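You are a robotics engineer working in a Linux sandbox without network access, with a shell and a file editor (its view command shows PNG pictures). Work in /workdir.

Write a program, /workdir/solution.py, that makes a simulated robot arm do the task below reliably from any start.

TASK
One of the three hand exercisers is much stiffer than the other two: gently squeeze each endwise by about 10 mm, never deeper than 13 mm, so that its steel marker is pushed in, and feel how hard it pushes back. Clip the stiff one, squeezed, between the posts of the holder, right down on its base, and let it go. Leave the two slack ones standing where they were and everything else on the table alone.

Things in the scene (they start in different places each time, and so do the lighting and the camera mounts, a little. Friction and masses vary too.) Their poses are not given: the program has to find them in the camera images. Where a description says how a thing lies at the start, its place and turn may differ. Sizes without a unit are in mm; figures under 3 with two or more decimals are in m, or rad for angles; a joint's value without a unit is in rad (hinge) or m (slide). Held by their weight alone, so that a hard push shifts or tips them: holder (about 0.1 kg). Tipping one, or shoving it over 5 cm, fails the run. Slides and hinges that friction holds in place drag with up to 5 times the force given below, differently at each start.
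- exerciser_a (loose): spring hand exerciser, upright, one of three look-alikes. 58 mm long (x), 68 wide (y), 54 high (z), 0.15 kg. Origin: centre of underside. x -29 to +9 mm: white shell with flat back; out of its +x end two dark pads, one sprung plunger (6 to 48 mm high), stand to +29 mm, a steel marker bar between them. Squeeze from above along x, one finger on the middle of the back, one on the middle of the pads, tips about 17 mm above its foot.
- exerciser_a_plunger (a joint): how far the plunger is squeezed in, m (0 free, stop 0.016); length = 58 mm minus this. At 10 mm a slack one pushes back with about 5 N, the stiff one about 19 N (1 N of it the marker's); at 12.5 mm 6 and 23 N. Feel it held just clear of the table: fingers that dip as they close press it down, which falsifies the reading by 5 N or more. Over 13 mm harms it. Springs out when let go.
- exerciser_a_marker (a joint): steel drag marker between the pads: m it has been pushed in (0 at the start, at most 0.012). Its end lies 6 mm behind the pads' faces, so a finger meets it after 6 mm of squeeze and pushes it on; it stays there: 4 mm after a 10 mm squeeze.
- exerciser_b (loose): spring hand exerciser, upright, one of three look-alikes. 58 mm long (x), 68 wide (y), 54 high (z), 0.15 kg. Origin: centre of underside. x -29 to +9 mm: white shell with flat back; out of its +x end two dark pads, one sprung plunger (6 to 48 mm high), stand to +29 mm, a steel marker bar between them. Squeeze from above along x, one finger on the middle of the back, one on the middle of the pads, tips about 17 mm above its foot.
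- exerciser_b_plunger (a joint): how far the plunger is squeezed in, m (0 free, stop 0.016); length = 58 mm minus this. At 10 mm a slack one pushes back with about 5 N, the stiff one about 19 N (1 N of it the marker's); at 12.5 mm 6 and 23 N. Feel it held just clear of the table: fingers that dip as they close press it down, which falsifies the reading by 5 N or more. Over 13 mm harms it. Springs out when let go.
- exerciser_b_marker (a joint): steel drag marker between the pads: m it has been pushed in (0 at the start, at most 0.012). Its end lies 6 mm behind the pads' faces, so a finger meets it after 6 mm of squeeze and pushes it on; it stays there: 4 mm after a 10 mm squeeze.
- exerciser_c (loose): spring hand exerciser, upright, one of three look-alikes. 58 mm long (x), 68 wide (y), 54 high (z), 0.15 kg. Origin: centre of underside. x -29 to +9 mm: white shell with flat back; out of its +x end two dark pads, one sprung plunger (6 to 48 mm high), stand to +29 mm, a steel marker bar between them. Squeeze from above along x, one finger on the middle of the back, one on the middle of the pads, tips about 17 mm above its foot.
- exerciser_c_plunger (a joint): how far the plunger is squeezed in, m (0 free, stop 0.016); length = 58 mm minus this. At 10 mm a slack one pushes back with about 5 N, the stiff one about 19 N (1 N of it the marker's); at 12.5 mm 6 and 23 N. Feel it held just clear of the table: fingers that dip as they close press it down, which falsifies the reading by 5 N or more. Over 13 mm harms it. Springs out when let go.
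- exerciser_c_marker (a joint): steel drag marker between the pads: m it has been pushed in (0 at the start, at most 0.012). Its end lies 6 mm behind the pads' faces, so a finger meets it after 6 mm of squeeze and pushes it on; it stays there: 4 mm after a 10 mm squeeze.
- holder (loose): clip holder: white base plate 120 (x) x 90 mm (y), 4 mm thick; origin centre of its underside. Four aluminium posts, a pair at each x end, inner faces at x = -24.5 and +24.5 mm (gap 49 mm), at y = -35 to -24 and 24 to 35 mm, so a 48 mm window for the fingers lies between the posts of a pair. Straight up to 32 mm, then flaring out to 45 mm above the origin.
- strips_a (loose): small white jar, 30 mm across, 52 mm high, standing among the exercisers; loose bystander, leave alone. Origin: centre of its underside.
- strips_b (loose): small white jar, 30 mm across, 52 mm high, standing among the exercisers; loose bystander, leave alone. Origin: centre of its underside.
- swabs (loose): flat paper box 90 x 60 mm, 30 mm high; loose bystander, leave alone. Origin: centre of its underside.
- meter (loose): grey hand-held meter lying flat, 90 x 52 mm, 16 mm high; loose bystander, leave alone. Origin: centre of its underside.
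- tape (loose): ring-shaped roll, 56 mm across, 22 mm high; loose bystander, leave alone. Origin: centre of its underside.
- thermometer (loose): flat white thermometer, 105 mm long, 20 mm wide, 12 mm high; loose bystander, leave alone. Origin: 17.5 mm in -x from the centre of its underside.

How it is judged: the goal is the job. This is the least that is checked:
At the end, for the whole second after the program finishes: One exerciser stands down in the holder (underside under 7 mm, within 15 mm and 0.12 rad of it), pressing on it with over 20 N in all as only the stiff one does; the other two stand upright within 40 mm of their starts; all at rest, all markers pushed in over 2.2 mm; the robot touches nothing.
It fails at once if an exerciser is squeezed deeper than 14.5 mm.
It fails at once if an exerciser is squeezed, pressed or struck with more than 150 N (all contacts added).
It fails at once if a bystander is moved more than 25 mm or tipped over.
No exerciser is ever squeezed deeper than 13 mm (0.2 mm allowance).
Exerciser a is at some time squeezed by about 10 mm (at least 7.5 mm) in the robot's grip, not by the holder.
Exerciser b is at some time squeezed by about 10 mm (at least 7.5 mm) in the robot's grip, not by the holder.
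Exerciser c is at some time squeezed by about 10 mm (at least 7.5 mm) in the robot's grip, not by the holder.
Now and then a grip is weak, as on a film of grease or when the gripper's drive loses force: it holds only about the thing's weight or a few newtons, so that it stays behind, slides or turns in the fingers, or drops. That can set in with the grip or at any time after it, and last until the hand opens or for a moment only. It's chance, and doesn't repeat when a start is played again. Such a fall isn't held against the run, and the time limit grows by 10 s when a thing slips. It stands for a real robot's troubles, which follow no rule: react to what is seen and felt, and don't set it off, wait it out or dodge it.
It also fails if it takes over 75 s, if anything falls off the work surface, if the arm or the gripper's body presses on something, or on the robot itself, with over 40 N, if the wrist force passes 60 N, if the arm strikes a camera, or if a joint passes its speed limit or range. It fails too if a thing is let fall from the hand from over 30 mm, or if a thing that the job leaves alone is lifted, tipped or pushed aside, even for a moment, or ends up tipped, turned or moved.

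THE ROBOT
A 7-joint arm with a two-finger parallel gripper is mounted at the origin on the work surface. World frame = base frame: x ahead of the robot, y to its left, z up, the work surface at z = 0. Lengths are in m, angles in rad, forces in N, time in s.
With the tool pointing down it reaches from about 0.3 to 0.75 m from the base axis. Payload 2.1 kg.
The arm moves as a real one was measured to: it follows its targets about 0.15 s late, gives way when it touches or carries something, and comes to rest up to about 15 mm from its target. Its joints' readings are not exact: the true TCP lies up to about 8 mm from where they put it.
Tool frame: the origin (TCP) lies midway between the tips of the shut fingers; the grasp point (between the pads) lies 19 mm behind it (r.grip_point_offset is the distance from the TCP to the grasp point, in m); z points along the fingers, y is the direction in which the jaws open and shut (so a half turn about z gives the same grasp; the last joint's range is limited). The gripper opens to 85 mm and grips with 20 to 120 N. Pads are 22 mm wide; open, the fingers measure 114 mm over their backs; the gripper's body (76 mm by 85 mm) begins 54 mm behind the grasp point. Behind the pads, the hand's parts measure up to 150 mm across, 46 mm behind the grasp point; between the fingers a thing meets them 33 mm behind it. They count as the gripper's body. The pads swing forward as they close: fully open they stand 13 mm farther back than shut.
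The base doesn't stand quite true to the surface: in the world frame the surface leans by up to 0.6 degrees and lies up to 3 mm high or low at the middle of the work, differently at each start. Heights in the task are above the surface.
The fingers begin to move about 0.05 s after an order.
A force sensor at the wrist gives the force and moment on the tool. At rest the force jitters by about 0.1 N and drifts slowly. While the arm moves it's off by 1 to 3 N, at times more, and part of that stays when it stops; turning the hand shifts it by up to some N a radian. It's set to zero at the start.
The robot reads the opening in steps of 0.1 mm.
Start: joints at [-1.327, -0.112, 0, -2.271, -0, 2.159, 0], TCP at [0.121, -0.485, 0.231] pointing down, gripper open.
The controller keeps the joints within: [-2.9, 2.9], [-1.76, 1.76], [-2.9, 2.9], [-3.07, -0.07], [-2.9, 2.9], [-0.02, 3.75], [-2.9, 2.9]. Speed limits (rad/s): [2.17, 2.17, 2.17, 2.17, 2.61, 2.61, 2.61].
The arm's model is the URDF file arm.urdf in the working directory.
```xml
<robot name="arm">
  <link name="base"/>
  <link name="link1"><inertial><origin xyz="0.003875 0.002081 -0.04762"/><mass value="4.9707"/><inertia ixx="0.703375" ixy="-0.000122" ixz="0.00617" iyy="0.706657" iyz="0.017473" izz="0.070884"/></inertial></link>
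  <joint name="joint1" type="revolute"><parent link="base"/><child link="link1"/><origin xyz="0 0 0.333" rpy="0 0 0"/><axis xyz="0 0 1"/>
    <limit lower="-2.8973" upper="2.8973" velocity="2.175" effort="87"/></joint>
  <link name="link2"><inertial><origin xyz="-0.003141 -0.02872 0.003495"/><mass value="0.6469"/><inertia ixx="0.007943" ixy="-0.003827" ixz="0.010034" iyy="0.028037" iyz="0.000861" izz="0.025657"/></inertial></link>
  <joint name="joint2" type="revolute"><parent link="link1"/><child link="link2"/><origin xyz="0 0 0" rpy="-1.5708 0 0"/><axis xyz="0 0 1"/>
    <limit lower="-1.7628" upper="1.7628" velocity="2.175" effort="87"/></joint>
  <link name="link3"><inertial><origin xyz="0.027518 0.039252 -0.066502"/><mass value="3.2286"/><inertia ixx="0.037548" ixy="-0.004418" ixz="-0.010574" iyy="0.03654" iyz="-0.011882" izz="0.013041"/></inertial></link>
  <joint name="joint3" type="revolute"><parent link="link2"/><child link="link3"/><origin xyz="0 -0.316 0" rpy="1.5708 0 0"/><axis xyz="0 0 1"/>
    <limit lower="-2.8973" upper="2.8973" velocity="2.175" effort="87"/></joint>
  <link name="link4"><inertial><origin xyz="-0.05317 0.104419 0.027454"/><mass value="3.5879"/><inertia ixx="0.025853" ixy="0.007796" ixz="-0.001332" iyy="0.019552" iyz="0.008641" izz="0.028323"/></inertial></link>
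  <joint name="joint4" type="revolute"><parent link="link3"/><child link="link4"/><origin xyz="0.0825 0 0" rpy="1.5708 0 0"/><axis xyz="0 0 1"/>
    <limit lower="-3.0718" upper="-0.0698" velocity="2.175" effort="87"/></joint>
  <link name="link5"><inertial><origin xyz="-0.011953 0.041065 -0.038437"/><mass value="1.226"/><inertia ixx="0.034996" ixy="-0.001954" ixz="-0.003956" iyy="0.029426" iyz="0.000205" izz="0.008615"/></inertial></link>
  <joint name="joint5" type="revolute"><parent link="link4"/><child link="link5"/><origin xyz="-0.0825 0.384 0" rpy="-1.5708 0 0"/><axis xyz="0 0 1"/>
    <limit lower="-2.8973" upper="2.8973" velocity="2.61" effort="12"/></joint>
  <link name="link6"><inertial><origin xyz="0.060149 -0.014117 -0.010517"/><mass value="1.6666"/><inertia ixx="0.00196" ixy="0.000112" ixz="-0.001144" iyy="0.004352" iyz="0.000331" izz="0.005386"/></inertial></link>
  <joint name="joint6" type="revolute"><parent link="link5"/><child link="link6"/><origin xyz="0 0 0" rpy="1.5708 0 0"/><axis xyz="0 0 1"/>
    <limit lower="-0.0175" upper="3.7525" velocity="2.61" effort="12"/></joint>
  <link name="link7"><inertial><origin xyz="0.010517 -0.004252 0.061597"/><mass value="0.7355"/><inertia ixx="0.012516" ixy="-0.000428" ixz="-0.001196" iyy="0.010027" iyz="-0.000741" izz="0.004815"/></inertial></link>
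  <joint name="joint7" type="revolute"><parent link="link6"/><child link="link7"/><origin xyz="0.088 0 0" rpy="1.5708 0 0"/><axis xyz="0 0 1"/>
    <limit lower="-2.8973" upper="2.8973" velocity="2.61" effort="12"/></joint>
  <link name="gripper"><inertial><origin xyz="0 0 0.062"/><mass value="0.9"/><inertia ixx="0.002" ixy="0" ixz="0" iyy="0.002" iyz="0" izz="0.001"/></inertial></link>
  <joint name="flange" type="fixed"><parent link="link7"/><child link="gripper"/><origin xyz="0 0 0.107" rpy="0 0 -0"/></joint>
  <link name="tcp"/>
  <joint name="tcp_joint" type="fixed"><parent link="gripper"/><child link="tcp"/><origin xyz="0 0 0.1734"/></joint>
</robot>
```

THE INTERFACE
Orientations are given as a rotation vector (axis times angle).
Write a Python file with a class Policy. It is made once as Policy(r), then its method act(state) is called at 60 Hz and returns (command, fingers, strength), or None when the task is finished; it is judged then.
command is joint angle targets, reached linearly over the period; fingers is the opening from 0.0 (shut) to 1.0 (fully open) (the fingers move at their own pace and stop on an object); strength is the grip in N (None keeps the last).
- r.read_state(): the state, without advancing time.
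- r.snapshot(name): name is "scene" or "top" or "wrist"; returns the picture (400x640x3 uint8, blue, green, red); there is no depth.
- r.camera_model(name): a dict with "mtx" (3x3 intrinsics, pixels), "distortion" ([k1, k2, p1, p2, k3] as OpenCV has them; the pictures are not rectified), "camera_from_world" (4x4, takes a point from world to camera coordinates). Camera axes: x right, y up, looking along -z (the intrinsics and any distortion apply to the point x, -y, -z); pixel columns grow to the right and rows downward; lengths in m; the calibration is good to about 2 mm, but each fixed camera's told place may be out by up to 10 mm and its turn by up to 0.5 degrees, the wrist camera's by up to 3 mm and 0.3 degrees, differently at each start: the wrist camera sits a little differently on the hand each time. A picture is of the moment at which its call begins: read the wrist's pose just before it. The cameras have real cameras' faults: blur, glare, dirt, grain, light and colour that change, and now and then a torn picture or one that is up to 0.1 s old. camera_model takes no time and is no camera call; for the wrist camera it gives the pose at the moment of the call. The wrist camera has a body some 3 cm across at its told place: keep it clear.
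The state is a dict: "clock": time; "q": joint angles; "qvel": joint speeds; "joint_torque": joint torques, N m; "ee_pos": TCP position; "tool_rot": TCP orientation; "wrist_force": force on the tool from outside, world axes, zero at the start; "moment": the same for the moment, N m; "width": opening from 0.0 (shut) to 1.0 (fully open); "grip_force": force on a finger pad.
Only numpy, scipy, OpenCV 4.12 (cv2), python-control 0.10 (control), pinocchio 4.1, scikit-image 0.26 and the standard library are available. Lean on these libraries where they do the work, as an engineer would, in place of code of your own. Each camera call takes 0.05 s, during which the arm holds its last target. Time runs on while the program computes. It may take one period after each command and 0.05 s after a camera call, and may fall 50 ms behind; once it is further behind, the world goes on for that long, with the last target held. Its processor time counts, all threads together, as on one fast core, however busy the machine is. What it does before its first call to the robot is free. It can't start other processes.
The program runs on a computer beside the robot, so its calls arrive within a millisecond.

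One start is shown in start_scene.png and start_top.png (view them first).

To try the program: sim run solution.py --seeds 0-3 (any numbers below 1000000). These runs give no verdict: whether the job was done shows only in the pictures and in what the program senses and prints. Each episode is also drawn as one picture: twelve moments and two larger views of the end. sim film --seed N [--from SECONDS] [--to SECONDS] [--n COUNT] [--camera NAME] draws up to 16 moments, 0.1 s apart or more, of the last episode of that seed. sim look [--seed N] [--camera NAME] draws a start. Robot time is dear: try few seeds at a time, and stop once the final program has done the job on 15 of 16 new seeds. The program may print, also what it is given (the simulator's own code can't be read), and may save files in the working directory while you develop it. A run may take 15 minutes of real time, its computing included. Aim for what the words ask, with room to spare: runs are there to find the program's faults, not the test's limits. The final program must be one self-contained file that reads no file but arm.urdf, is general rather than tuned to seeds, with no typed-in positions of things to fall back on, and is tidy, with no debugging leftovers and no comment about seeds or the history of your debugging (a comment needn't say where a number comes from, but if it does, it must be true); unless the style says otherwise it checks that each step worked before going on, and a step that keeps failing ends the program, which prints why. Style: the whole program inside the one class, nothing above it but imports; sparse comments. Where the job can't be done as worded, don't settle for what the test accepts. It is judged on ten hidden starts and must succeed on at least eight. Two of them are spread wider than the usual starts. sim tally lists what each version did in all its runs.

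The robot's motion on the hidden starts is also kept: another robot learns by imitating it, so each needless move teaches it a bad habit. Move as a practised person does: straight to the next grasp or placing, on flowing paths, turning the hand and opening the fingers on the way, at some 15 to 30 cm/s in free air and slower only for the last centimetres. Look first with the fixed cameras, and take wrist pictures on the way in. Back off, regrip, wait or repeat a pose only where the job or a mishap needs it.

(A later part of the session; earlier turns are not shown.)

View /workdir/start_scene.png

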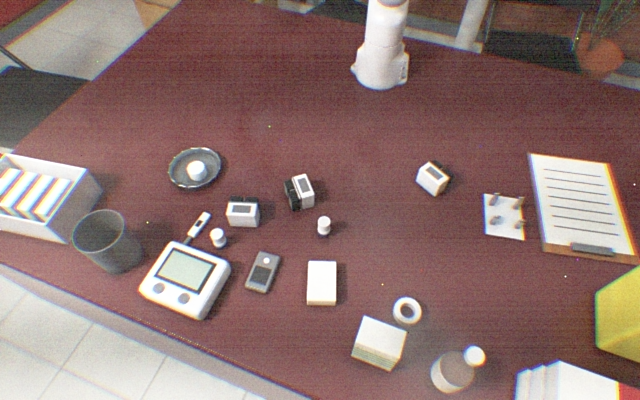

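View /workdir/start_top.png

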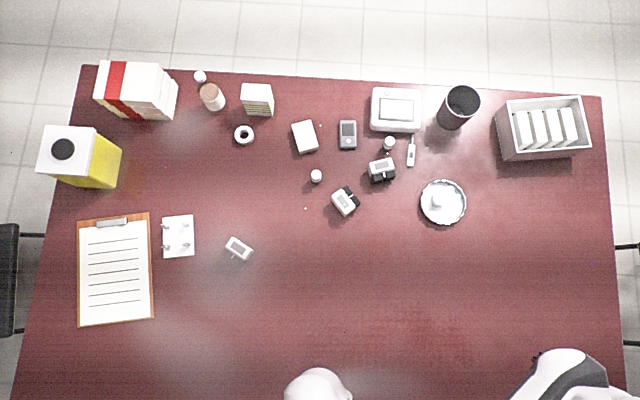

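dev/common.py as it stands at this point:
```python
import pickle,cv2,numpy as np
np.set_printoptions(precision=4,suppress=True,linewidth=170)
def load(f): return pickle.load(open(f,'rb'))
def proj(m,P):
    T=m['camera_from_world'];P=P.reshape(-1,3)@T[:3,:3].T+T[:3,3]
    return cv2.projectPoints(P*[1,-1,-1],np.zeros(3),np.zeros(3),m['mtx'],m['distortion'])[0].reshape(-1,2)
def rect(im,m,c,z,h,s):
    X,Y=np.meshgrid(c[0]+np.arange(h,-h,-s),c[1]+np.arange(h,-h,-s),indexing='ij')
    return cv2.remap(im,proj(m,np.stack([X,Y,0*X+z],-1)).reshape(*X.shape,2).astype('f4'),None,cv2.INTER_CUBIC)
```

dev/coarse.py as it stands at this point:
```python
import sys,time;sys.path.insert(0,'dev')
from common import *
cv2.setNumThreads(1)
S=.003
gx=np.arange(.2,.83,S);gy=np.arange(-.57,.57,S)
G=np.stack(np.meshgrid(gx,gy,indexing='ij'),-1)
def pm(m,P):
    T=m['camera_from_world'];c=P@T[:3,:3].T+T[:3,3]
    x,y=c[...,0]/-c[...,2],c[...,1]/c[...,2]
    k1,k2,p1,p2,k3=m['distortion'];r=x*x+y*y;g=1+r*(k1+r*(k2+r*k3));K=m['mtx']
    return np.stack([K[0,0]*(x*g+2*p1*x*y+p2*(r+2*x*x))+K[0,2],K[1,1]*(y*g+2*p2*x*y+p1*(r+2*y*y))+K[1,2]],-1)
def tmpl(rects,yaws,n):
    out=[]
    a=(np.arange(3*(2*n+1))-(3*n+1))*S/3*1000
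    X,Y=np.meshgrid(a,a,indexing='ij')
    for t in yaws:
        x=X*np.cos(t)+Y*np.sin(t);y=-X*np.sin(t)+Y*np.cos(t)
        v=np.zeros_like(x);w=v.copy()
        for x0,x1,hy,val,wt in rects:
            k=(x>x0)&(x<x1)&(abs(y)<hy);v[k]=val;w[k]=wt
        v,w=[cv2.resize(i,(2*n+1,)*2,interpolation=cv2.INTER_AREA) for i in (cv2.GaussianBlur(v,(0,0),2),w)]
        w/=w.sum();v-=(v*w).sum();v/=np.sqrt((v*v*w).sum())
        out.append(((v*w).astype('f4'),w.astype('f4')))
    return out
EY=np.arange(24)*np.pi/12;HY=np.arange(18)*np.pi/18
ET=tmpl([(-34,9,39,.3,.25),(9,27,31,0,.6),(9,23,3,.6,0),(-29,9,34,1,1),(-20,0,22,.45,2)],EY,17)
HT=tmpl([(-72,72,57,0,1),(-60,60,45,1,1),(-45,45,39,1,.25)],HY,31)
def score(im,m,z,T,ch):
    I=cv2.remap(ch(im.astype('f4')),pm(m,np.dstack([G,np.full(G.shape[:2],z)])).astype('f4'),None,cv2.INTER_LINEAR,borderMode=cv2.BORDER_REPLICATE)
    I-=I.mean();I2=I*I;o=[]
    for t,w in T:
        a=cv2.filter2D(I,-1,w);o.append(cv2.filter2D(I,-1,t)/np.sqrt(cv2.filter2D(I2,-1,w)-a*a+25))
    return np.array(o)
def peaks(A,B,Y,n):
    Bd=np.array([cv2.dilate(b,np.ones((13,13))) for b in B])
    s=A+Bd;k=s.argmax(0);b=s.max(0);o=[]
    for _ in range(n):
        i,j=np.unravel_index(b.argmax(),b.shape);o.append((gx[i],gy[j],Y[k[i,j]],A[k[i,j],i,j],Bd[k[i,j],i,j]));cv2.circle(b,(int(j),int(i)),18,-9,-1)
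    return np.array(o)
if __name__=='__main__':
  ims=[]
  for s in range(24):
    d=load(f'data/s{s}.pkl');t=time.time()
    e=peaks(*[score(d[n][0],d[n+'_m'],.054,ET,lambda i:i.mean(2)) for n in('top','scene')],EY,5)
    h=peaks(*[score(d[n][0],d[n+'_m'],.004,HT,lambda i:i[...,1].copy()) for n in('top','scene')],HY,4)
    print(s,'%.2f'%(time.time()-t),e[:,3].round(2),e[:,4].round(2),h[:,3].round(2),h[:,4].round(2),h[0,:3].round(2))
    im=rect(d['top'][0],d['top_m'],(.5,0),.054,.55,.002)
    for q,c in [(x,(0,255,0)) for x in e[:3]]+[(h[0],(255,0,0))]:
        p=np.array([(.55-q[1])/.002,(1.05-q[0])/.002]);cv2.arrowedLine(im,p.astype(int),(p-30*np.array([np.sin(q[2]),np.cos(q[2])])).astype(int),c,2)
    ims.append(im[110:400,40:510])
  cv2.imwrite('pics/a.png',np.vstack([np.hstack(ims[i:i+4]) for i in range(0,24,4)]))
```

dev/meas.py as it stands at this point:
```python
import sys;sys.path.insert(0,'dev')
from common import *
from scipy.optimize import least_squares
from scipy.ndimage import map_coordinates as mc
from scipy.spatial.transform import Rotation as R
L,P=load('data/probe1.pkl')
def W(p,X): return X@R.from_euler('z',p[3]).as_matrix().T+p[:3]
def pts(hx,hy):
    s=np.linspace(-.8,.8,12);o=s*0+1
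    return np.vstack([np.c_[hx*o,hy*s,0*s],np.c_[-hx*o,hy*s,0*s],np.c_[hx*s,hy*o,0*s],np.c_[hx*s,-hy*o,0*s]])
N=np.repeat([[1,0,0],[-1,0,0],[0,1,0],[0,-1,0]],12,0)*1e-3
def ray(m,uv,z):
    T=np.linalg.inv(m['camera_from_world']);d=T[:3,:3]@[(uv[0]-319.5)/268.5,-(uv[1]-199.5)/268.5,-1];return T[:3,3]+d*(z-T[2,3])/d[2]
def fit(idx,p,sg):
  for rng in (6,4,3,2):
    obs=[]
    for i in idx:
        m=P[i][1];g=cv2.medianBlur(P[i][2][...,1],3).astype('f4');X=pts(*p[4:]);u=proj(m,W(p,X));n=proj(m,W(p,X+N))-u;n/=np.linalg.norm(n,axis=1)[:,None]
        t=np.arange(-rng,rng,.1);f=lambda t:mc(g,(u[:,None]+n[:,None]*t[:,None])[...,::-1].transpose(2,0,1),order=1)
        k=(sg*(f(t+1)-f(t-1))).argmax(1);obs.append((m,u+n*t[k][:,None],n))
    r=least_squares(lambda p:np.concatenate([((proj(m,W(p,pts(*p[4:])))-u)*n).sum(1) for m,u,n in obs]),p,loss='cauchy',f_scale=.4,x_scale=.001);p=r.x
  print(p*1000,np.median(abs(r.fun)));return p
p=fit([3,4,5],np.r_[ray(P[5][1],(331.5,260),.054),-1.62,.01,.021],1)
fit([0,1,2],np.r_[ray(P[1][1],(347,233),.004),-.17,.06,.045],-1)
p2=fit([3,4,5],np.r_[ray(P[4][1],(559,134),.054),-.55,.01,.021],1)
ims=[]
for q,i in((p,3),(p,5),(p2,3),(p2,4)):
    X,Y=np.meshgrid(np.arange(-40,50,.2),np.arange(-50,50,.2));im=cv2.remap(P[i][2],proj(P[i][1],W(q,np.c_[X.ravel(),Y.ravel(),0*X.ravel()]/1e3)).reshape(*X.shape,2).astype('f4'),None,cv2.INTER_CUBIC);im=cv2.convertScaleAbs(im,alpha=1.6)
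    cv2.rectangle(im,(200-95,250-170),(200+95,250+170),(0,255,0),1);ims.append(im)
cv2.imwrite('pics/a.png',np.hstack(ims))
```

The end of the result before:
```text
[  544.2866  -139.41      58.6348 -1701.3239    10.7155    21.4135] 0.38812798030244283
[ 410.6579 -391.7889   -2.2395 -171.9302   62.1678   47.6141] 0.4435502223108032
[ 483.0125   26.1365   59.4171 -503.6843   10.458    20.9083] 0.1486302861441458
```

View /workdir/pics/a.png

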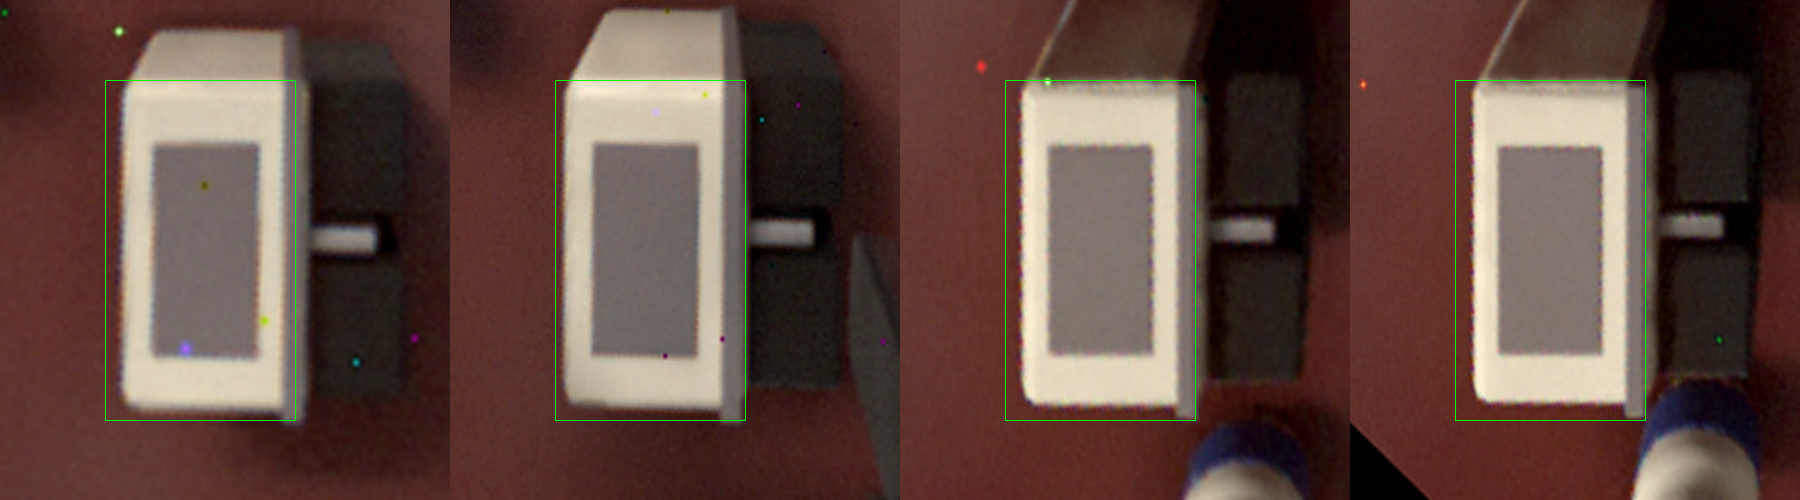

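```bash
cd /workdir; cat > dev/head.py <<'E'
import itertools

import cv2
import numpy as np
import pinocchio as pin
from scipy import fft, ndimage


class Policy:
    """Squeezes three hand exercisers and clips the stiff one into the holder."""

    class Failure(Exception):
        pass

    # Models in mm. Boxes: x0, x1, y0, y1, z0, z1, shade on top, shade of the sides.
    # Flat patterns: x0, x1, half width, shade, weight.
    EXERCISER = dict(
        top=0.054, radius=0.062, turn=2 * np.pi,
        boxes=[(-29, 9, -33.5, 33.5, 0, 54, 1.0, 0.7), (9, 29, -33, 33, 6, 48, 0.05, 0.0)],
        marks=[(-23, -1, -21.5, 21.5, 54, 54, 0.5, 0), (4, 9, -34, 34, 54, 54, 0.55, 0)],
        pattern=[(-34, 9, 39, 0.3, 0.25), (9, 27, 31, 0, 0.6), (-29, 6, 33, 1, 1), (-23, -1, 21.5, 0.5, 1.5)])
    HOLDER = dict(
        top=0.004, radius=0.098, turn=np.pi,
        boxes=[(-60, 60, -45, 45, 0, 4, 1.0, 0.8)],
        marks=[(x - 4, x + 4, y - 5.5, y + 5.5, 4, 43, 0.7, 0.7) for x in (-29, 29) for y in (-29.5, 29.5)],
        pattern=[(-72, 72, 57, 0, 1), (-60, 60, 45, 1, 1), (-45, 45, 39, 1, 0.25)])
    CELL = 0.004
E
cat > dev/vision.py <<'E'

    # ---------------------------------------------------------------- vision

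    @staticmethod
    def frame(position, yaw=0.0):
        return pin.SE3(pin.rpy.rpyToMatrix(0, 0, yaw), np.array(position, float)).homogeneous

    @staticmethod
    def heading(pose):
        return np.arctan2(pose[1, 0], pose[0, 0])

    @staticmethod
    def apply(pose, points):
        return points @ pose[:3, :3].T + pose[:3, 3]

    def project(self, view, points):
        c = self.apply(view["camera_from_world"], points)
        depth = np.maximum(-c[..., 2], 0.01)
        x, y = c[..., 0] / depth, -c[..., 1] / depth
        k1, k2, p1, p2, k3 = view["distortion"]
        if k1:
            rr = np.minimum(x * x + y * y, 1.5)
            gain = 1 + rr * (k1 + rr * (k2 + rr * k3))
            x, y = (x * gain + 2 * p1 * x * y + p2 * (rr + 2 * x * x),
                    y * gain + 2 * p2 * x * y + p1 * (rr + 2 * y * y))
        m = view["mtx"]
        return np.stack([m[0, 0] * x + m[0, 2], m[1, 1] * y + m[1, 2]], -1)

    def make_view(self, name, camera, picture):
        if name == "wrist":
            picture = cv2.medianBlur(picture, 3)
        eye = np.linalg.inv(camera["camera_from_world"])[:3, 3]
        return dict(camera, picture=picture, eye=eye)

    def rectify(self, view, xs, ys, height):
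        """The picture laid onto a level plane; rows run along x, columns along y."""
        grid = np.stack(np.broadcast_arrays(xs[:, None], ys[None], height), -1)
        pixels = self.project(view, grid).astype(np.float32)
        flat = cv2.remap(view["picture"], pixels, None, cv2.INTER_LINEAR, borderMode=cv2.BORDER_REPLICATE)
        return flat.astype(np.float32)

    def pattern_spectra(self, model):
        yaws = np.arange(0, model["turn"] - 0.01, np.pi / 12)
        n = int(model["radius"] / self.CELL) + 1
        fine = (np.arange(8 * n + 4) - 4 * n - 1.5) * self.CELL * 250
        banks = np.zeros((2, len(yaws), len(self.xs), len(self.ys)), np.float32)
        for i, yaw in enumerate(yaws):
            local = (fine[:, None] + 1j * fine[None]) * np.exp(-1j * yaw)
            layers = np.zeros(local.shape + (2,))
            for x0, x1, half, shade, weight in model["pattern"]:
                layers[(local.real > x0) & (local.real < x1) & (abs(local.imag) < half)] = shade, weight
            shade, weight = cv2.split(cv2.resize(layers, (2 * n + 1,) * 2, interpolation=cv2.INTER_AREA))
            banks[:, i, :2 * n + 1, :2 * n + 1] = self.normalise(shade, weight)
        return yaws, np.conj(fft.rfft2(np.roll(banks, (-n, -n), (2, 3))))

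    @staticmethod
    def normalise(shade, weight):
        weight = weight / weight.sum()
        shade = shade - (shade * weight).sum()
        return shade * weight / np.sqrt((shade * shade * weight).sum()), weight

    def propose(self, model, views, count):
        """Likely places and turns of a model, from correlating its flat pattern over the table."""
        yaws, (shades, weights) = self.spectra[id(model)]
        total = 0
        for view in views:
            grey = self.rectify(view, self.xs, self.ys, model["top"]).mean(2)
            grey -= grey.mean()
            first, second = fft.rfft2(grey), fft.rfft2(grey * grey)
            spread = fft.irfft2(second * weights) - fft.irfft2(first * weights) ** 2
            score = fft.irfft2(first * shades) / np.sqrt(np.maximum(spread, 0) + 25)
            # The fixed cameras disagree by up to some 2 cm.
            slack = np.ones((9, 9), np.uint8)
            total = total + (score if view is views[0] else np.array([cv2.dilate(s, slack) for s in score]))
        best = total.max(0)
        best[:8], best[-8:], best[:, :8], best[:, -8:] = -9, -9, -9, -9
        for _ in range(count):
            i, j = np.unravel_index(best.argmax(), best.shape)
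            yield self.frame([self.xs[i], self.ys[j], 0], yaws[total[:, i, j].argmax()])
            cv2.circle(best, (int(j), int(i)), int(0.7 * model["radius"] / self.CELL), -9, -1)

    def render(self, model, pose, eye, cell, n):
        """Shade, trust and outline of a model as seen from eye, on the plane of its top."""
        canvas = np.zeros((3 * (2 * n + 1),) * 2 + (3,), np.uint8)
        canvas[:] = 75, 130, 0
        local_eye = (eye - pose[:3, 3]) @ pose[:3, :3] * 1000
        height = pose[2, 3] + model["top"]
        boxes = model["boxes"][::-1] if local_eye[0] < 9 else model["boxes"]
        for box in boxes + model["marks"]:
            corners = self.apply(pose, np.array(list(itertools.product(box[:2], box[2:4], box[4:6]))) / 1000)
            flat = eye + (corners - eye) * ((height - eye[2]) / (corners[:, 2:] - eye[2]))
            pixels = (((flat[:, 1::-1] - pose[1::-1, 3]) / cell + n) * 48 + 16).astype(np.int32)
            post = box[4] < box[5] and box not in boxes
            cv2.fillConvexPoly(canvas, cv2.convexHull(pixels), (255 * box[7], 50 if post else 110, 255), shift=4)
            if not post:
                cv2.fillConvexPoly(canvas, pixels[[1, 3, 7, 5]], (255 * box[6], 255, 255), shift=4)
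        canvas = cv2.resize(cv2.blur(canvas, (3, 3)), (2 * n + 1,) * 2, interpolation=cv2.INTER_AREA)
        shade, trust, outline = cv2.split(canvas.astype(np.float32))
        rim = 2 * round(0.008 / cell) + 1
        near = cv2.dilate(outline, np.ones((rim, rim), np.uint8))
        return shade, trust * near, outline, near

    def match(self, model, guess, view, turns, reach, cell=0.003):
        """Best score and pose of the rendered model near a guess, by shade and by lack of the table's red."""
        n, m = int((model["radius"] + 0.012) / cell), int(reach / cell)
        steps = np.arange(-n - m, n + m + 1) * cell
        patch = self.rectify(view, guess[0, 3] + steps, guess[1, 3] + steps, guess[2, 3] + model["top"])
        blue, green, red = cv2.split(patch)
        grey = (blue + green + red) / 3
        neutral = 200 * (green - red) / (red + green + 30)
        spectra = [fft.rfft2(np.array([c, c * c]) , (fft.next_fast_len(len(steps), True),) * 2)
                   for c in (grey - grey.mean(), neutral - neutral.mean())]
        size = (spectra[0].shape[1],) * 2
        best = (-9, guess)
        for turn in turns:
            pose = guess @ self.frame([0, 0, 0], turn)
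            shade, trust, outline, near = self.render(model, pose, view["eye"], cell, n)
            score = 0
            for (first, second), layers, share in zip(spectra, ((shade, trust), (outline, near)), (0.65, 0.35)):
                value, weight = np.conj(fft.rfft2(np.array(self.normalise(*layers)), size))
                sums = fft.irfft2(np.array([first * value, first * weight, second * weight]), size)
                product, mean, square = sums[:, :2 * m + 1, :2 * m + 1]
                score = score + share * product / np.sqrt(np.maximum(square - mean * mean, 0) + 9)
            if score.max() > best[0]:
                pose[:2, 3] += (np.array(np.unravel_index(score.argmax(), score.shape)) - m) * cell
                best = (float(score.max()), pose)
        return best

    def detect(self, model, views, count):
        """Scored poses of a model in the fixed cameras, best first."""
        found = []
        for guess in self.propose(model, views, count):
            flips = [guess]
            if model is self.EXERCISER:
                flips.append(guess @ self.frame([-0.022, 0, 0], np.pi))
            options = [[self.match(model, flip, view, [0], 0.024) for view in views] for flip in flips]
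            found.append(max(options, key=lambda pair: sum(score for score, _ in pair)))
        found.sort(key=lambda pair: -sum(score for score, _ in pair))
        results = []
        for rank, pair in enumerate(found):
            if rank < count / 2:
                pair = [max(old, self.match(model, old[1], view, [-0.13, 0.13], 0.006), key=lambda m: m[0])
                        for old, view in zip(pair, views)]
            scores = np.array([score for score, _ in pair])
            weights = np.exp(10 * scores) * [2, 1]
            mean = np.average([pose for _, pose in pair], 0, weights)
            pose = self.frame(mean[:3, 3], self.heading(mean))
            if all(np.linalg.norm(pose[:2, 3] - other[:2, 3]) > 0.055 for _, other in results):
                results.append((0.7 * scores.max() + 0.3 * scores.min(), pose))
        return sorted(results, key=lambda result: -result[0])
E
cat > dev/tv.py <<'E'
import sys,time;sys.path.insert(0,'dev')
from common import *
cv2.setNumThreads(1)
exec(open('dev/head.py').read()+open('dev/vision.py').read())
p=Policy();p.xs=.2+np.arange(160)*p.CELL;p.ys=(np.arange(288)-143.5)*p.CELL
p.spectra={id(m):p.pattern_spectra(m) for m in(p.EXERCISER,p.HOLDER)}
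ims=[]
for s in range(24):
    d=load(f'data/s{s}.pkl');t=time.time()
    V=[p.make_view(n,d[n+'_m'],d[n][0]) for n in('top','scene')]
    e=p.detect(p.EXERCISER,V,10);h=p.detect(p.HOLDER,V,4)
    print(s,'%.2f'%(time.time()-t),np.array([x[0] for x in e]).round(2),np.array([x[0] for x in h]).round(2))
    im=rect(d['top'][0],d['top_m'],(.5,0),.054,.55,.002)
    for q,c in [(x[1],(0,255,0)) for x in e[:3]]+[(h[0][1],(255,0,0)),(e[3][1],(0,255,255))]:
        u=np.array([(.55-q[1,3])/.002,(1.05-q[0,3])/.002]);cv2.arrowedLine(im,u.astype(int),(u-30*q[1::-1,0]).astype(int),c,1)
    ims.append(im[110:400,40:510])
cv2.imwrite('pics/a.png',np.vstack([np.hstack(ims[i:i+4]) for i in range(0,24,4)]))
E
OMP_NUM_THREADS=1 python3 dev/tv.py
```

View /workdir/pics/a.png

```text
0 0.72 [0.91 0.88 0.88 0.65 0.64 0.55 0.49 0.49] [0.88 0.57 0.51 0.31]
1 0.55 [0.9  0.9  0.88 0.66 0.64 0.59 0.54 0.54 0.51 0.51] [0.94 0.54 0.39 0.38]
2 0.62 [0.9  0.9  0.86 0.67 0.57 0.53 0.5 ] [0.93 0.51 0.49 0.33]
3 0.46 [0.9  0.89 0.85 0.67 0.56 0.56 0.54 0.51] [0.91 0.56 0.52 0.45]
4 0.76 [0.89 0.87 0.87 0.66 0.66 0.55 0.54 0.49] [0.94 0.6  0.54 0.31]
5 0.48 [0.89 0.88 0.87 0.67 0.66 0.58 0.57 0.55 0.54] [0.91 0.55 0.55 0.26]
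6 0.44 [0.88 0.85 0.82 0.62 0.6  0.55 0.53 0.5 ] [0.87 0.61 0.56 0.34]
7 0.44 [0.92 0.92 0.86 0.61 0.58 0.56 0.54 0.51 0.5 ] [0.95 0.56 0.42 0.22]
8 0.46 [0.91 0.9  0.64 0.63 0.62 0.56 0.54 0.51] [0.81 0.62 0.62 0.51]
9 0.54 [0.89 0.85 0.83 0.67 0.64 0.55 0.54 0.52] [0.93 0.59 0.55 0.24]
10 0.43 [0.92 0.89 0.87 0.66 0.66 0.55 0.52 0.5 ] [0.92 0.56 0.53 0.3 ]
11 0.58 [0.84 0.81 0.8  0.68 0.6  0.57 0.57 0.53 0.5 ] [0.92 0.59 0.51 0.5 ]
12 0.72 [0.88 0.88 0.88 0.65 0.57 0.56 0.55 0.54 0.5 ] [0.93 0.62 0.57 0.45]
13 0.49 [0.9  0.89 0.88 0.67 0.63 0.57 0.56 0.55] [0.93 0.6  0.53 0.34]
14 0.41 [0.9  0.85 0.85 0.62 0.57 0.54 0.54 0.53] [0.92 0.56 0.5  0.38]
15 0.45 [0.89 0.88 0.84 0.64 0.56 0.55 0.54] [0.89 0.61 0.51 0.49]
16 0.45 [0.87 0.87 0.84 0.65 0.62 0.55 0.55 0.54] [0.9  0.56 0.48 0.47]
17 0.53 [0.92 0.91 0.91 0.64 0.63 0.57 0.56 0.53 0.52] [0.93 0.6  0.45 0.3 ]
18 0.54 [0.9  0.89 0.76 0.68 0.63 0.55 0.54 0.51] [0.93 0.61 0.47 0.45]
19 0.43 [0.88 0.86 0.8  0.65 0.56 0.55 0.54 0.54 0.5 ] [0.93 0.58 0.48 0.46]
20 0.48 [0.87 0.85 0.77 0.65 0.61 0.56 0.55 0.54 0.51] [0.89 0.6  0.54 0.5 ]
21 0.71 [0.9  0.89 0.88 0.61 0.56 0.54 0.54 0.5 ] [0.94 0.56 0.43 0.4 ]
22 0.63 [0.89 0.89 0.84 0.62 0.56 0.55 0.54 0.54 0.5 ] [0.91 0.6  0.55 0.35]
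23 0.61 [0.9  0.86 0.85 0.62 0.56 0.54 0.53 0.51] [0.92 0.55 0.51 0.47]
```

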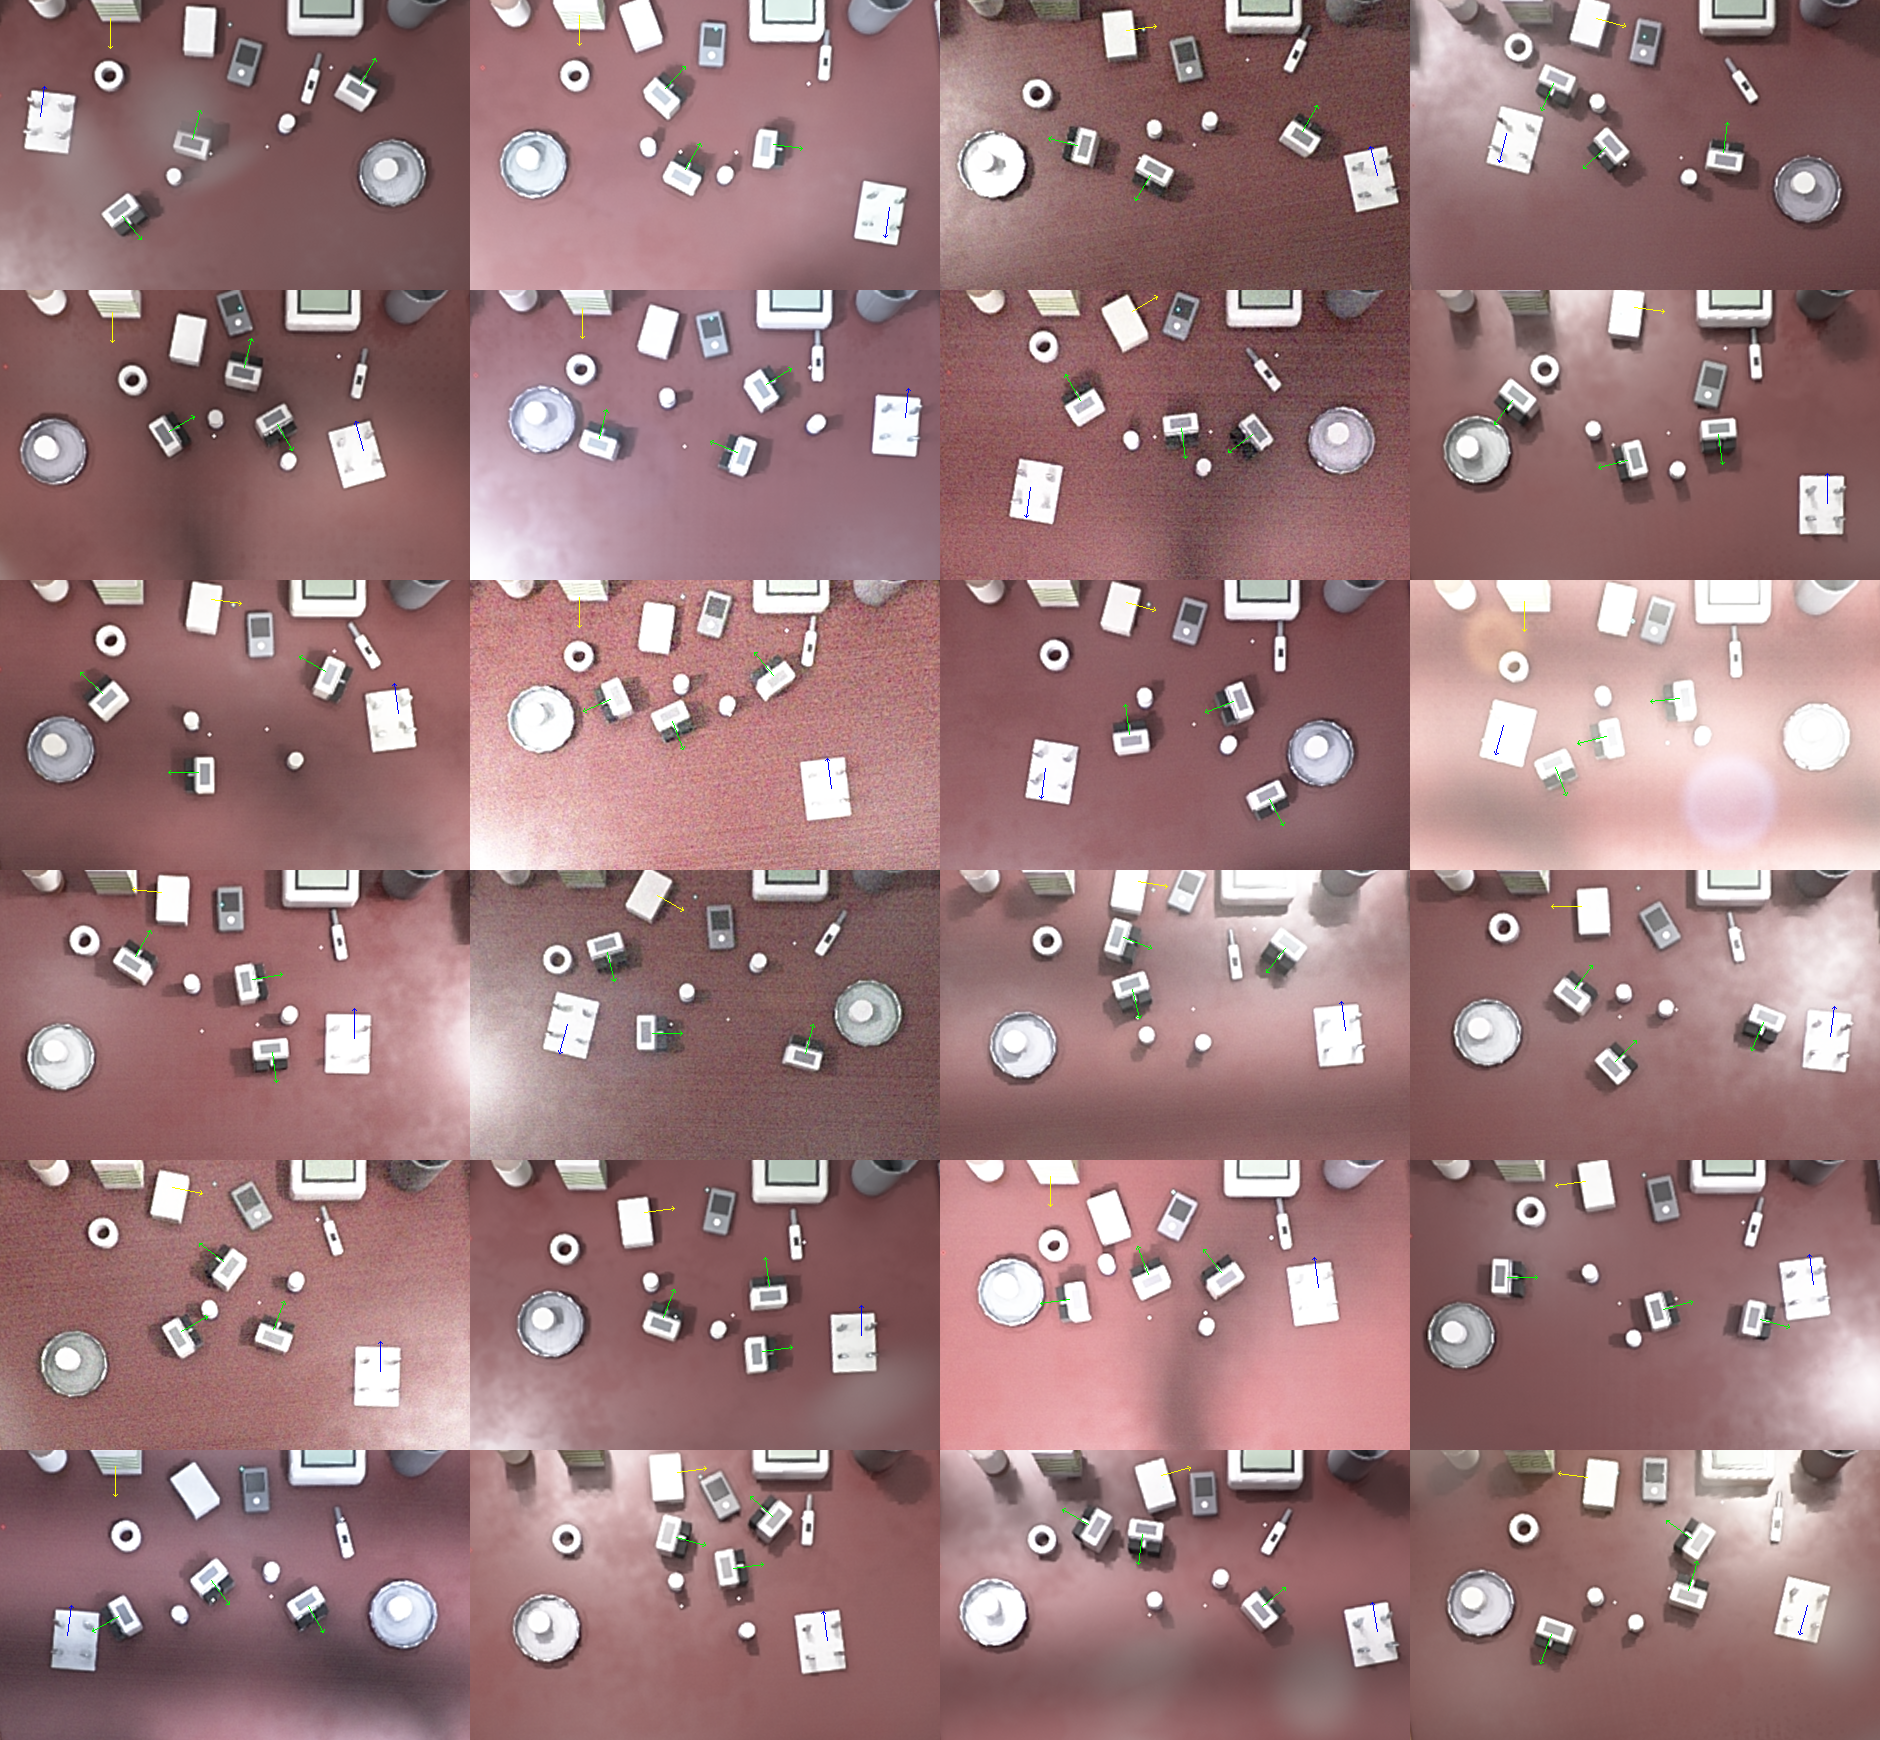

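```bash
cd /workdir; python3 - <<'E'
s=open('dev/vision.py').read()
a=s.index('    def propose');b=s.index('    def render')
s=s[:a]+'''    def propose(self, model, view, count):
        """Likely places and turns of a model, from correlating its flat pattern over the table."""
        yaws, (shades, weights) = self.spectra[id(model)]
        grey = self.rectify(view, self.xs, self.ys, model["top"]).mean(2)
        grey -= grey.mean()
        first, second = fft.rfft2(grey), fft.rfft2(grey * grey)
        spread = fft.irfft2(second * weights) - fft.irfft2(first * weights) ** 2
        scores = fft.irfft2(first * shades) / np.sqrt(np.maximum(spread, 0) + 25)
        best = np.where(self.in_reach, scores.max(0), np.float32(-9))
        for _ in range(count):
            i, j = np.unravel_index(best.argmax(), best.shape)
            yield self.frame([self.xs[i], self.ys[j], 0], yaws[scores[:, i, j].argmax()])
            cv2.circle(best, (int(j), int(i)), int(0.7 * model["radius"] / self.CELL), -9, -1)

'''+s[b:]
a=s.index('    def detect')
s=s[:a]+'''    def detect(self, model, views, count):
        """Scores and poses of a model in the fixed cameras, best first. Either camera may find it."""
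        leads = []
        for view, other in (views, views[::-1]):
            for guess in self.propose(model, view, count):
                flips = [guess, self.reverse(guess)] if model is self.EXERCISER else [guess]
                score, pose = max((self.match(model, flip, view, [0], 0.009) for flip in flips), key=lambda m: m[0])
                leads.append((score, pose, view, other))
        results = []
        for score, pose, view, other in sorted(leads, key=lambda lead: -lead[0]):
            if score > 0.5 and all(np.linalg.norm(pose[:2, 3] - known[:2, 3]) > 0.055 for _, known in results):
                score, pose = self.match(model, pose, view, [-0.13, 0, 0.13], 0.006)
                second, there = self.match(model, pose, other, [0], 0.03)
                if second > 0.75:
                    pose[:2, 3] = (pose[:2, 3] + there[:2, 3]) / 2
                results.append((0.7 * max(score, second) + 0.3 * min(score, second), pose))
        return sorted(results, key=lambda result: -result[0])

    def reverse(self, pose):
        """The exerciser turned end for end about its label."""
        return pose @ self.frame([2 * self.LABEL_X, 0, 0], np.pi)

    @staticmethod
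    def sample_edges(edges):
        """Points along edges given as (start, end, way to the bright side, weight, count), mm."""
        rows = [np.r_[np.add(a, t * np.subtract(b, a)) / 1000, np.subtract(b, a) / np.linalg.norm(np.subtract(b, a)),
                      bright, weight]
                for a, b, bright, weight, count in edges for t in np.linspace(0, 1, count)]
        return np.split(np.array(rows), [3, 6, 9], axis=1)

    def fit(self, model, pose, view, freedom, reaches=(7, 4, 2.5, 2), hidden=None):
        """Refines a pose on the model's edges. Returns the share of edge points found, and the pose.

        freedom is how far the pose may stray along and about its own axes; hidden masks picture points."""
        points, along, bright, trust = self.edges[id(model)]
        green = cv2.GaussianBlur(view["picture"][..., 1].astype(np.float32), (0, 0), 0.7)
        centre = self.frame([0, 0, model["top"]])
        generators = np.concatenate([np.broadcast_to(np.eye(3), (len(points), 3, 3)),
                                     np.cross(np.eye(3), points[:, None] - centre[:3, 3])], 1)
        twist, start = np.zeros(6), pose
        for reach in reaches:
            def seen(local):
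                return self.project(view, self.apply(pose, local))
            pixels = seen(points)
            normal = (seen(points + 1e-3 * along) - pixels)[:, ::-1] * [1, -1]
            normal *= np.sign(((seen(points + 1e-3 * bright) - pixels) * normal).sum(1))[:, None]
            normal /= np.linalg.norm(normal, axis=1)[:, None] + 1e-9
            steps = np.arange(-reach - 1, reach + 1.1, 0.5)
            probes = (pixels[:, None] + normal[:, None] * steps[:, None]).astype(np.float32)
            profile = cv2.remap(green, probes, None, cv2.INTER_LINEAR, borderMode=cv2.BORDER_REPLICATE)
            slope = profile[:, 2:] - profile[:, :-2]
            peak = (slope * (1 - 0.4 * (steps[1:-1] / reach) ** 2))[:, 1:-1].argmax(1) + 1
            before, at, after = (slope[np.arange(len(peak)), peak + k] for k in (-1, 0, 1))
            offset = steps[1:-1][peak] + np.clip(0.25 * (after - before) / (2 * at - before - after + 1e-3), -0.5, 0.5)
            visible = ((pixels > 3) & (pixels < [636, 396])).all(1)
            if hidden is not None:
                visible[visible] = hidden[pixels[visible, 1].astype(int), pixels[visible, 0].astype(int)] == 0
            found = visible & (at > 1.2 + 0.025 * profile.mean(1)) & (at >= 0.9 * np.maximum(before, after))
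            jacobian = np.einsum("nkc,nc->nk", seen(points[:, None] + 1e-5 * generators) - pixels[:, None], normal) / 1e-5
            step, prior = np.zeros(6), np.diag(1 / np.square(freedom))
            for scale in (reach / 2, reach / 3, reach / 4):
                weight = found * trust[:, 0] / (1 + ((offset - jacobian @ step) / scale) ** 2) ** 2
                step = np.linalg.solve(jacobian.T * weight @ jacobian + prior, jacobian.T * weight @ offset - prior @ twist)
            twist += step
            pose = start @ centre @ pin.exp6(twist).homogeneous @ np.linalg.inv(centre)
        agree = found & (abs(offset - jacobian @ step) < 1.2)
        return float(agree @ trust[:, 0] / max(visible @ trust[:, 0], 0.35 * trust.sum())), pose
'''
open('dev/vision.py','w').write(s)
s=open('dev/head.py').read()
s=s.replace('''(-23, -1, 21.5, 0.5, 1.5)])''','''(-23, -1, 21.5, 0.5, 1.5)],
        edges=[((-22.8, -18, 54), (-22.8, 18, 54), (-1, 0, 0), 1, 18), ((-1.2, -18, 54), (-1.2, 18, 54), (1, 0, 0), 1, 18),
               ((-20, -21.5, 54), (-4, -21.5, 54), (0, -1, 0), 1, 12), ((-20, 21.5, 54), (-4, 21.5, 54), (0, 1, 0), 1, 12),
               ((-28.3, -27, 53.5), (-28.3, 27, 53.5), (1, 0, 0), 0.3, 16), ((3.6, -29, 54), (3.6, 29, 54), (-1, 0, 0), 0.5, 16),
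               ((-24, -32.4, 53.5), (1, -32.4, 53.5), (0, 1, 0), 0.3, 10), ((-24, 32.4, 53.5), (1, 32.4, 53.5), (0, -1, 0), 0.3, 10)])''')
s=s.replace('''(-45, 45, 39, 1, 0.25)])''','''(-45, 45, 39, 1, 0.25)],
        edges=[((60 * s, -42, 3), (60 * s, 42, 3), (-s, 0, 0), 1, 28) for s in (-1, 1)]
        + [((-57, 45 * s, 3), (57, 45 * s, 3), (0, -s, 0), 1, 32) for s in (-1, 1)])''')
s+='    LABEL_X = -0.012\n'
open('dev/head.py','w').write(s)
s=open('dev/tv.py').read()
s=s.replace("ims=[]","rr=np.hypot(p.xs[:,None],p.ys);p.in_reach=(rr>.28)&(rr<.79)&(p.xs[:,None]>.23)&(abs(p.ys)<.54)\np.edges={id(m):p.sample_edges(m['edges']) for m in(p.EXERCISER,p.HOLDER)}\nims=[]").replace('V,10','V,7').replace('V,4','V,2').replace(",(e[3][1],(0,255,255))","")
s+='''
L,P=load('data/probe1.pkl')
import pinocchio as pin
for i,(st,m,im) in enumerate(P):
  v=p.make_view('wrist',m,im)
  for mod,g in ([(p.HOLDER,p.frame([.41,-.37,0],-.1))] if i<4 else [])+([(p.EXERCISER,p.frame([.54,-.135,0],-1.6)),(p.EXERCISER,p.frame([.49,.035,0],-.5))] if i>2 else []):
    t=time.time();sc,q=p.match(mod,g,v,[-.13,0,.13],.03);t1=time.time();o=''
    for fr in([.01,.01,.006,.01,.01,.1],[.01,.01,.02,.1,.1,.1]):
      sh,f=p.fit(mod,q,v,fr);o+=' | %.2f %s %s'%(sh,(f[:3,3]*1e3).round(1),np.degrees(pin.rpy.matrixToRpy(f[:3,:3])).round(1))
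    print(i,'%.2f'%sc,o,'%.3f %.3f'%(t1-t,(time.time()-t1)/2))
'''
open('dev/tv.py','w').write(s)
E
OMP_NUM_THREADS=1 python3 dev/tv.py
```

```text
0 0.59 [0.92 0.88 0.88 0.6  0.56 0.56 0.53] [0.88 0.57]
1 0.54 [0.9  0.9  0.89 0.63 0.54 0.48] [0.93]
2 0.45 [0.9  0.9  0.86 0.67 0.53] [0.93]
3 0.55 [0.91 0.87 0.86 0.67 0.57 0.57 0.56 0.54 0.54 0.53] [0.92]
4 0.51 [0.89 0.87 0.86 0.61 0.57 0.55] [0.94 0.59 0.55]
5 0.39 [0.89 0.88 0.88 0.65 0.51 0.51] [0.91 0.54]
6 0.43 [0.88 0.85 0.82 0.63 0.54 0.53 0.53 0.49] [0.87 0.61]
7 0.44 [0.93 0.93 0.86 0.61 0.55 0.55 0.54 0.54 0.5 ] [0.94 0.56]
8 0.49 [0.9  0.9  0.7  0.55 0.52 0.51 0.51 0.47] [0.81 0.62]
9 0.37 [0.89 0.85 0.84 0.61 0.54 0.53] [0.94 0.58]
10 0.50 [0.92 0.88 0.87 0.61 0.54 0.54 0.53] [0.92 0.59]
11 0.67 [0.84 0.8  0.8  0.6  0.54 0.52 0.51] [0.93 0.58]
12 0.70 [0.88 0.88 0.87 0.63 0.55 0.53 0.51 0.5 ] [0.93 0.62 0.51]
13 0.59 [0.9  0.89 0.87 0.67 0.58 0.56] [0.94 0.59]
14 0.39 [0.9  0.85 0.85 0.57 0.54 0.54] [0.91 0.56]
15 0.48 [0.88 0.87 0.85 0.64 0.56 0.54] [0.89 0.61]
16 0.39 [0.87 0.86 0.83 0.66 0.55 0.54 0.5  0.47] [0.9]
17 0.52 [0.92 0.91 0.91 0.62 0.56 0.52 0.45] [0.93]
18 0.51 [0.9  0.88 0.76 0.62 0.55 0.52 0.52] [0.93 0.61]
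19 0.45 [0.88 0.87 0.8  0.65 0.55 0.54] [0.93 0.57]
20 0.44 [0.86 0.86 0.77 0.62 0.56 0.53] [0.89 0.6 ]
21 0.64 [0.89 0.88 0.87 0.59 0.55 0.54] [0.94 0.56 0.49]
22 0.47 [0.89 0.88 0.82 0.62 0.55 0.54] [0.91 0.59]
23 0.50 [0.9  0.86 0.85 0.62 0.55] [0.93 0.55 0.53]
0 0.89  | 0.96 [ 409.3 -388.     3.9] [ -0.5   0.2 -10. ] | 0.95 [ 409.5 -388.1    4. ] [ -1.2   1.1 -10.2] 0.016 0.011
1 0.88  | 0.97 [ 410.6 -387.1    3.9] [ -0.7   0.3 -10. ] | 0.97 [ 410.8 -387.1    4. ] [ -1.3   1.1 -10.2] 0.015 0.011
2 0.84  | 0.85 [ 411.6 -386.2    4.2] [-0.9  0.4 -9.8] | 0.86 [ 411.7 -386.3    4.1] [-1.3  0.8 -9.9] 0.016 0.012
3 0.80  | 0.97 [ 413.1 -389.     8.2] [ -1.1   0.2 -10.1] | 0.98 [ 413.1 -389.1    8.1] [ -1.4   0.6 -10.2] 0.016 0.011
3 0.93  | 0.96 [ 543.  -152.3    3.7] [  0.1   0.  -97.2] | 0.96 [ 543.4 -152.3    3.6] [  0.5   0.1 -97.2] 0.011 0.011
3 0.79  | 0.96 [494.3  24.3  -0.4] [ -0.   -0.  -28.9] | 0.96 [494.7  23.5   0.3] [ -0.2  -0.7 -28.9] 0.011 0.010
4 0.91  | 0.96 [ 543.2 -151.3    4. ] [  0.1   0.  -97.1] | 0.96 [ 543.7 -151.2    3.8] [  0.5   0.2 -97.2] 0.009 0.010
4 0.77  | 0.97 [494.4  25.2  -0.2] [  0.   -0.  -28.8] | 0.97 [494.6  24.7   0.2] [ -0.1  -0.4 -28.8] 0.012 0.011
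5 0.90  | 0.96 [ 543.7 -150.3    3.3] [  0.1  -0.  -97.1] | 0.96 [ 543.8 -151.1    3.5] [  0.3  -0.8 -97.1] 0.013 0.012
5 0.68  | 0.94 [494.5  26.1   0.2] [ -0.    0.  -28.8] | 0.92 [493.2  25.2  -0.5] [ -1.6   0.5 -28.4] 0.014 0.012
6 0.90  | 0.96 [ 543.8 -150.3    3.2] [  0.1  -0.  -97.1] | 0.96 [ 543.7 -151.2    3.6] [  0.2  -1.  -97.2] 0.013 0.013
6 0.68  | 0.95 [494.5  26.1   0.2] [ -0.    0.  -28.8] | 0.91 [493.   25.1  -0.7] [ -1.8   0.6 -28.3] 0.012 0.011
7 0.86  | 0.96 [ 543.9 -150.3    3. ] [  0.1  -0.  -97.2] | 0.96 [ 543.8 -151.6    3.5] [  0.3  -1.3 -97.2] 0.012 0.011
7 0.68  | 0.94 [494.5  26.1   0.2] [ -0.    0.  -28.8] | 0.91 [493.   25.1  -0.7] [ -1.8   0.7 -28.3] 0.013 0.014
```

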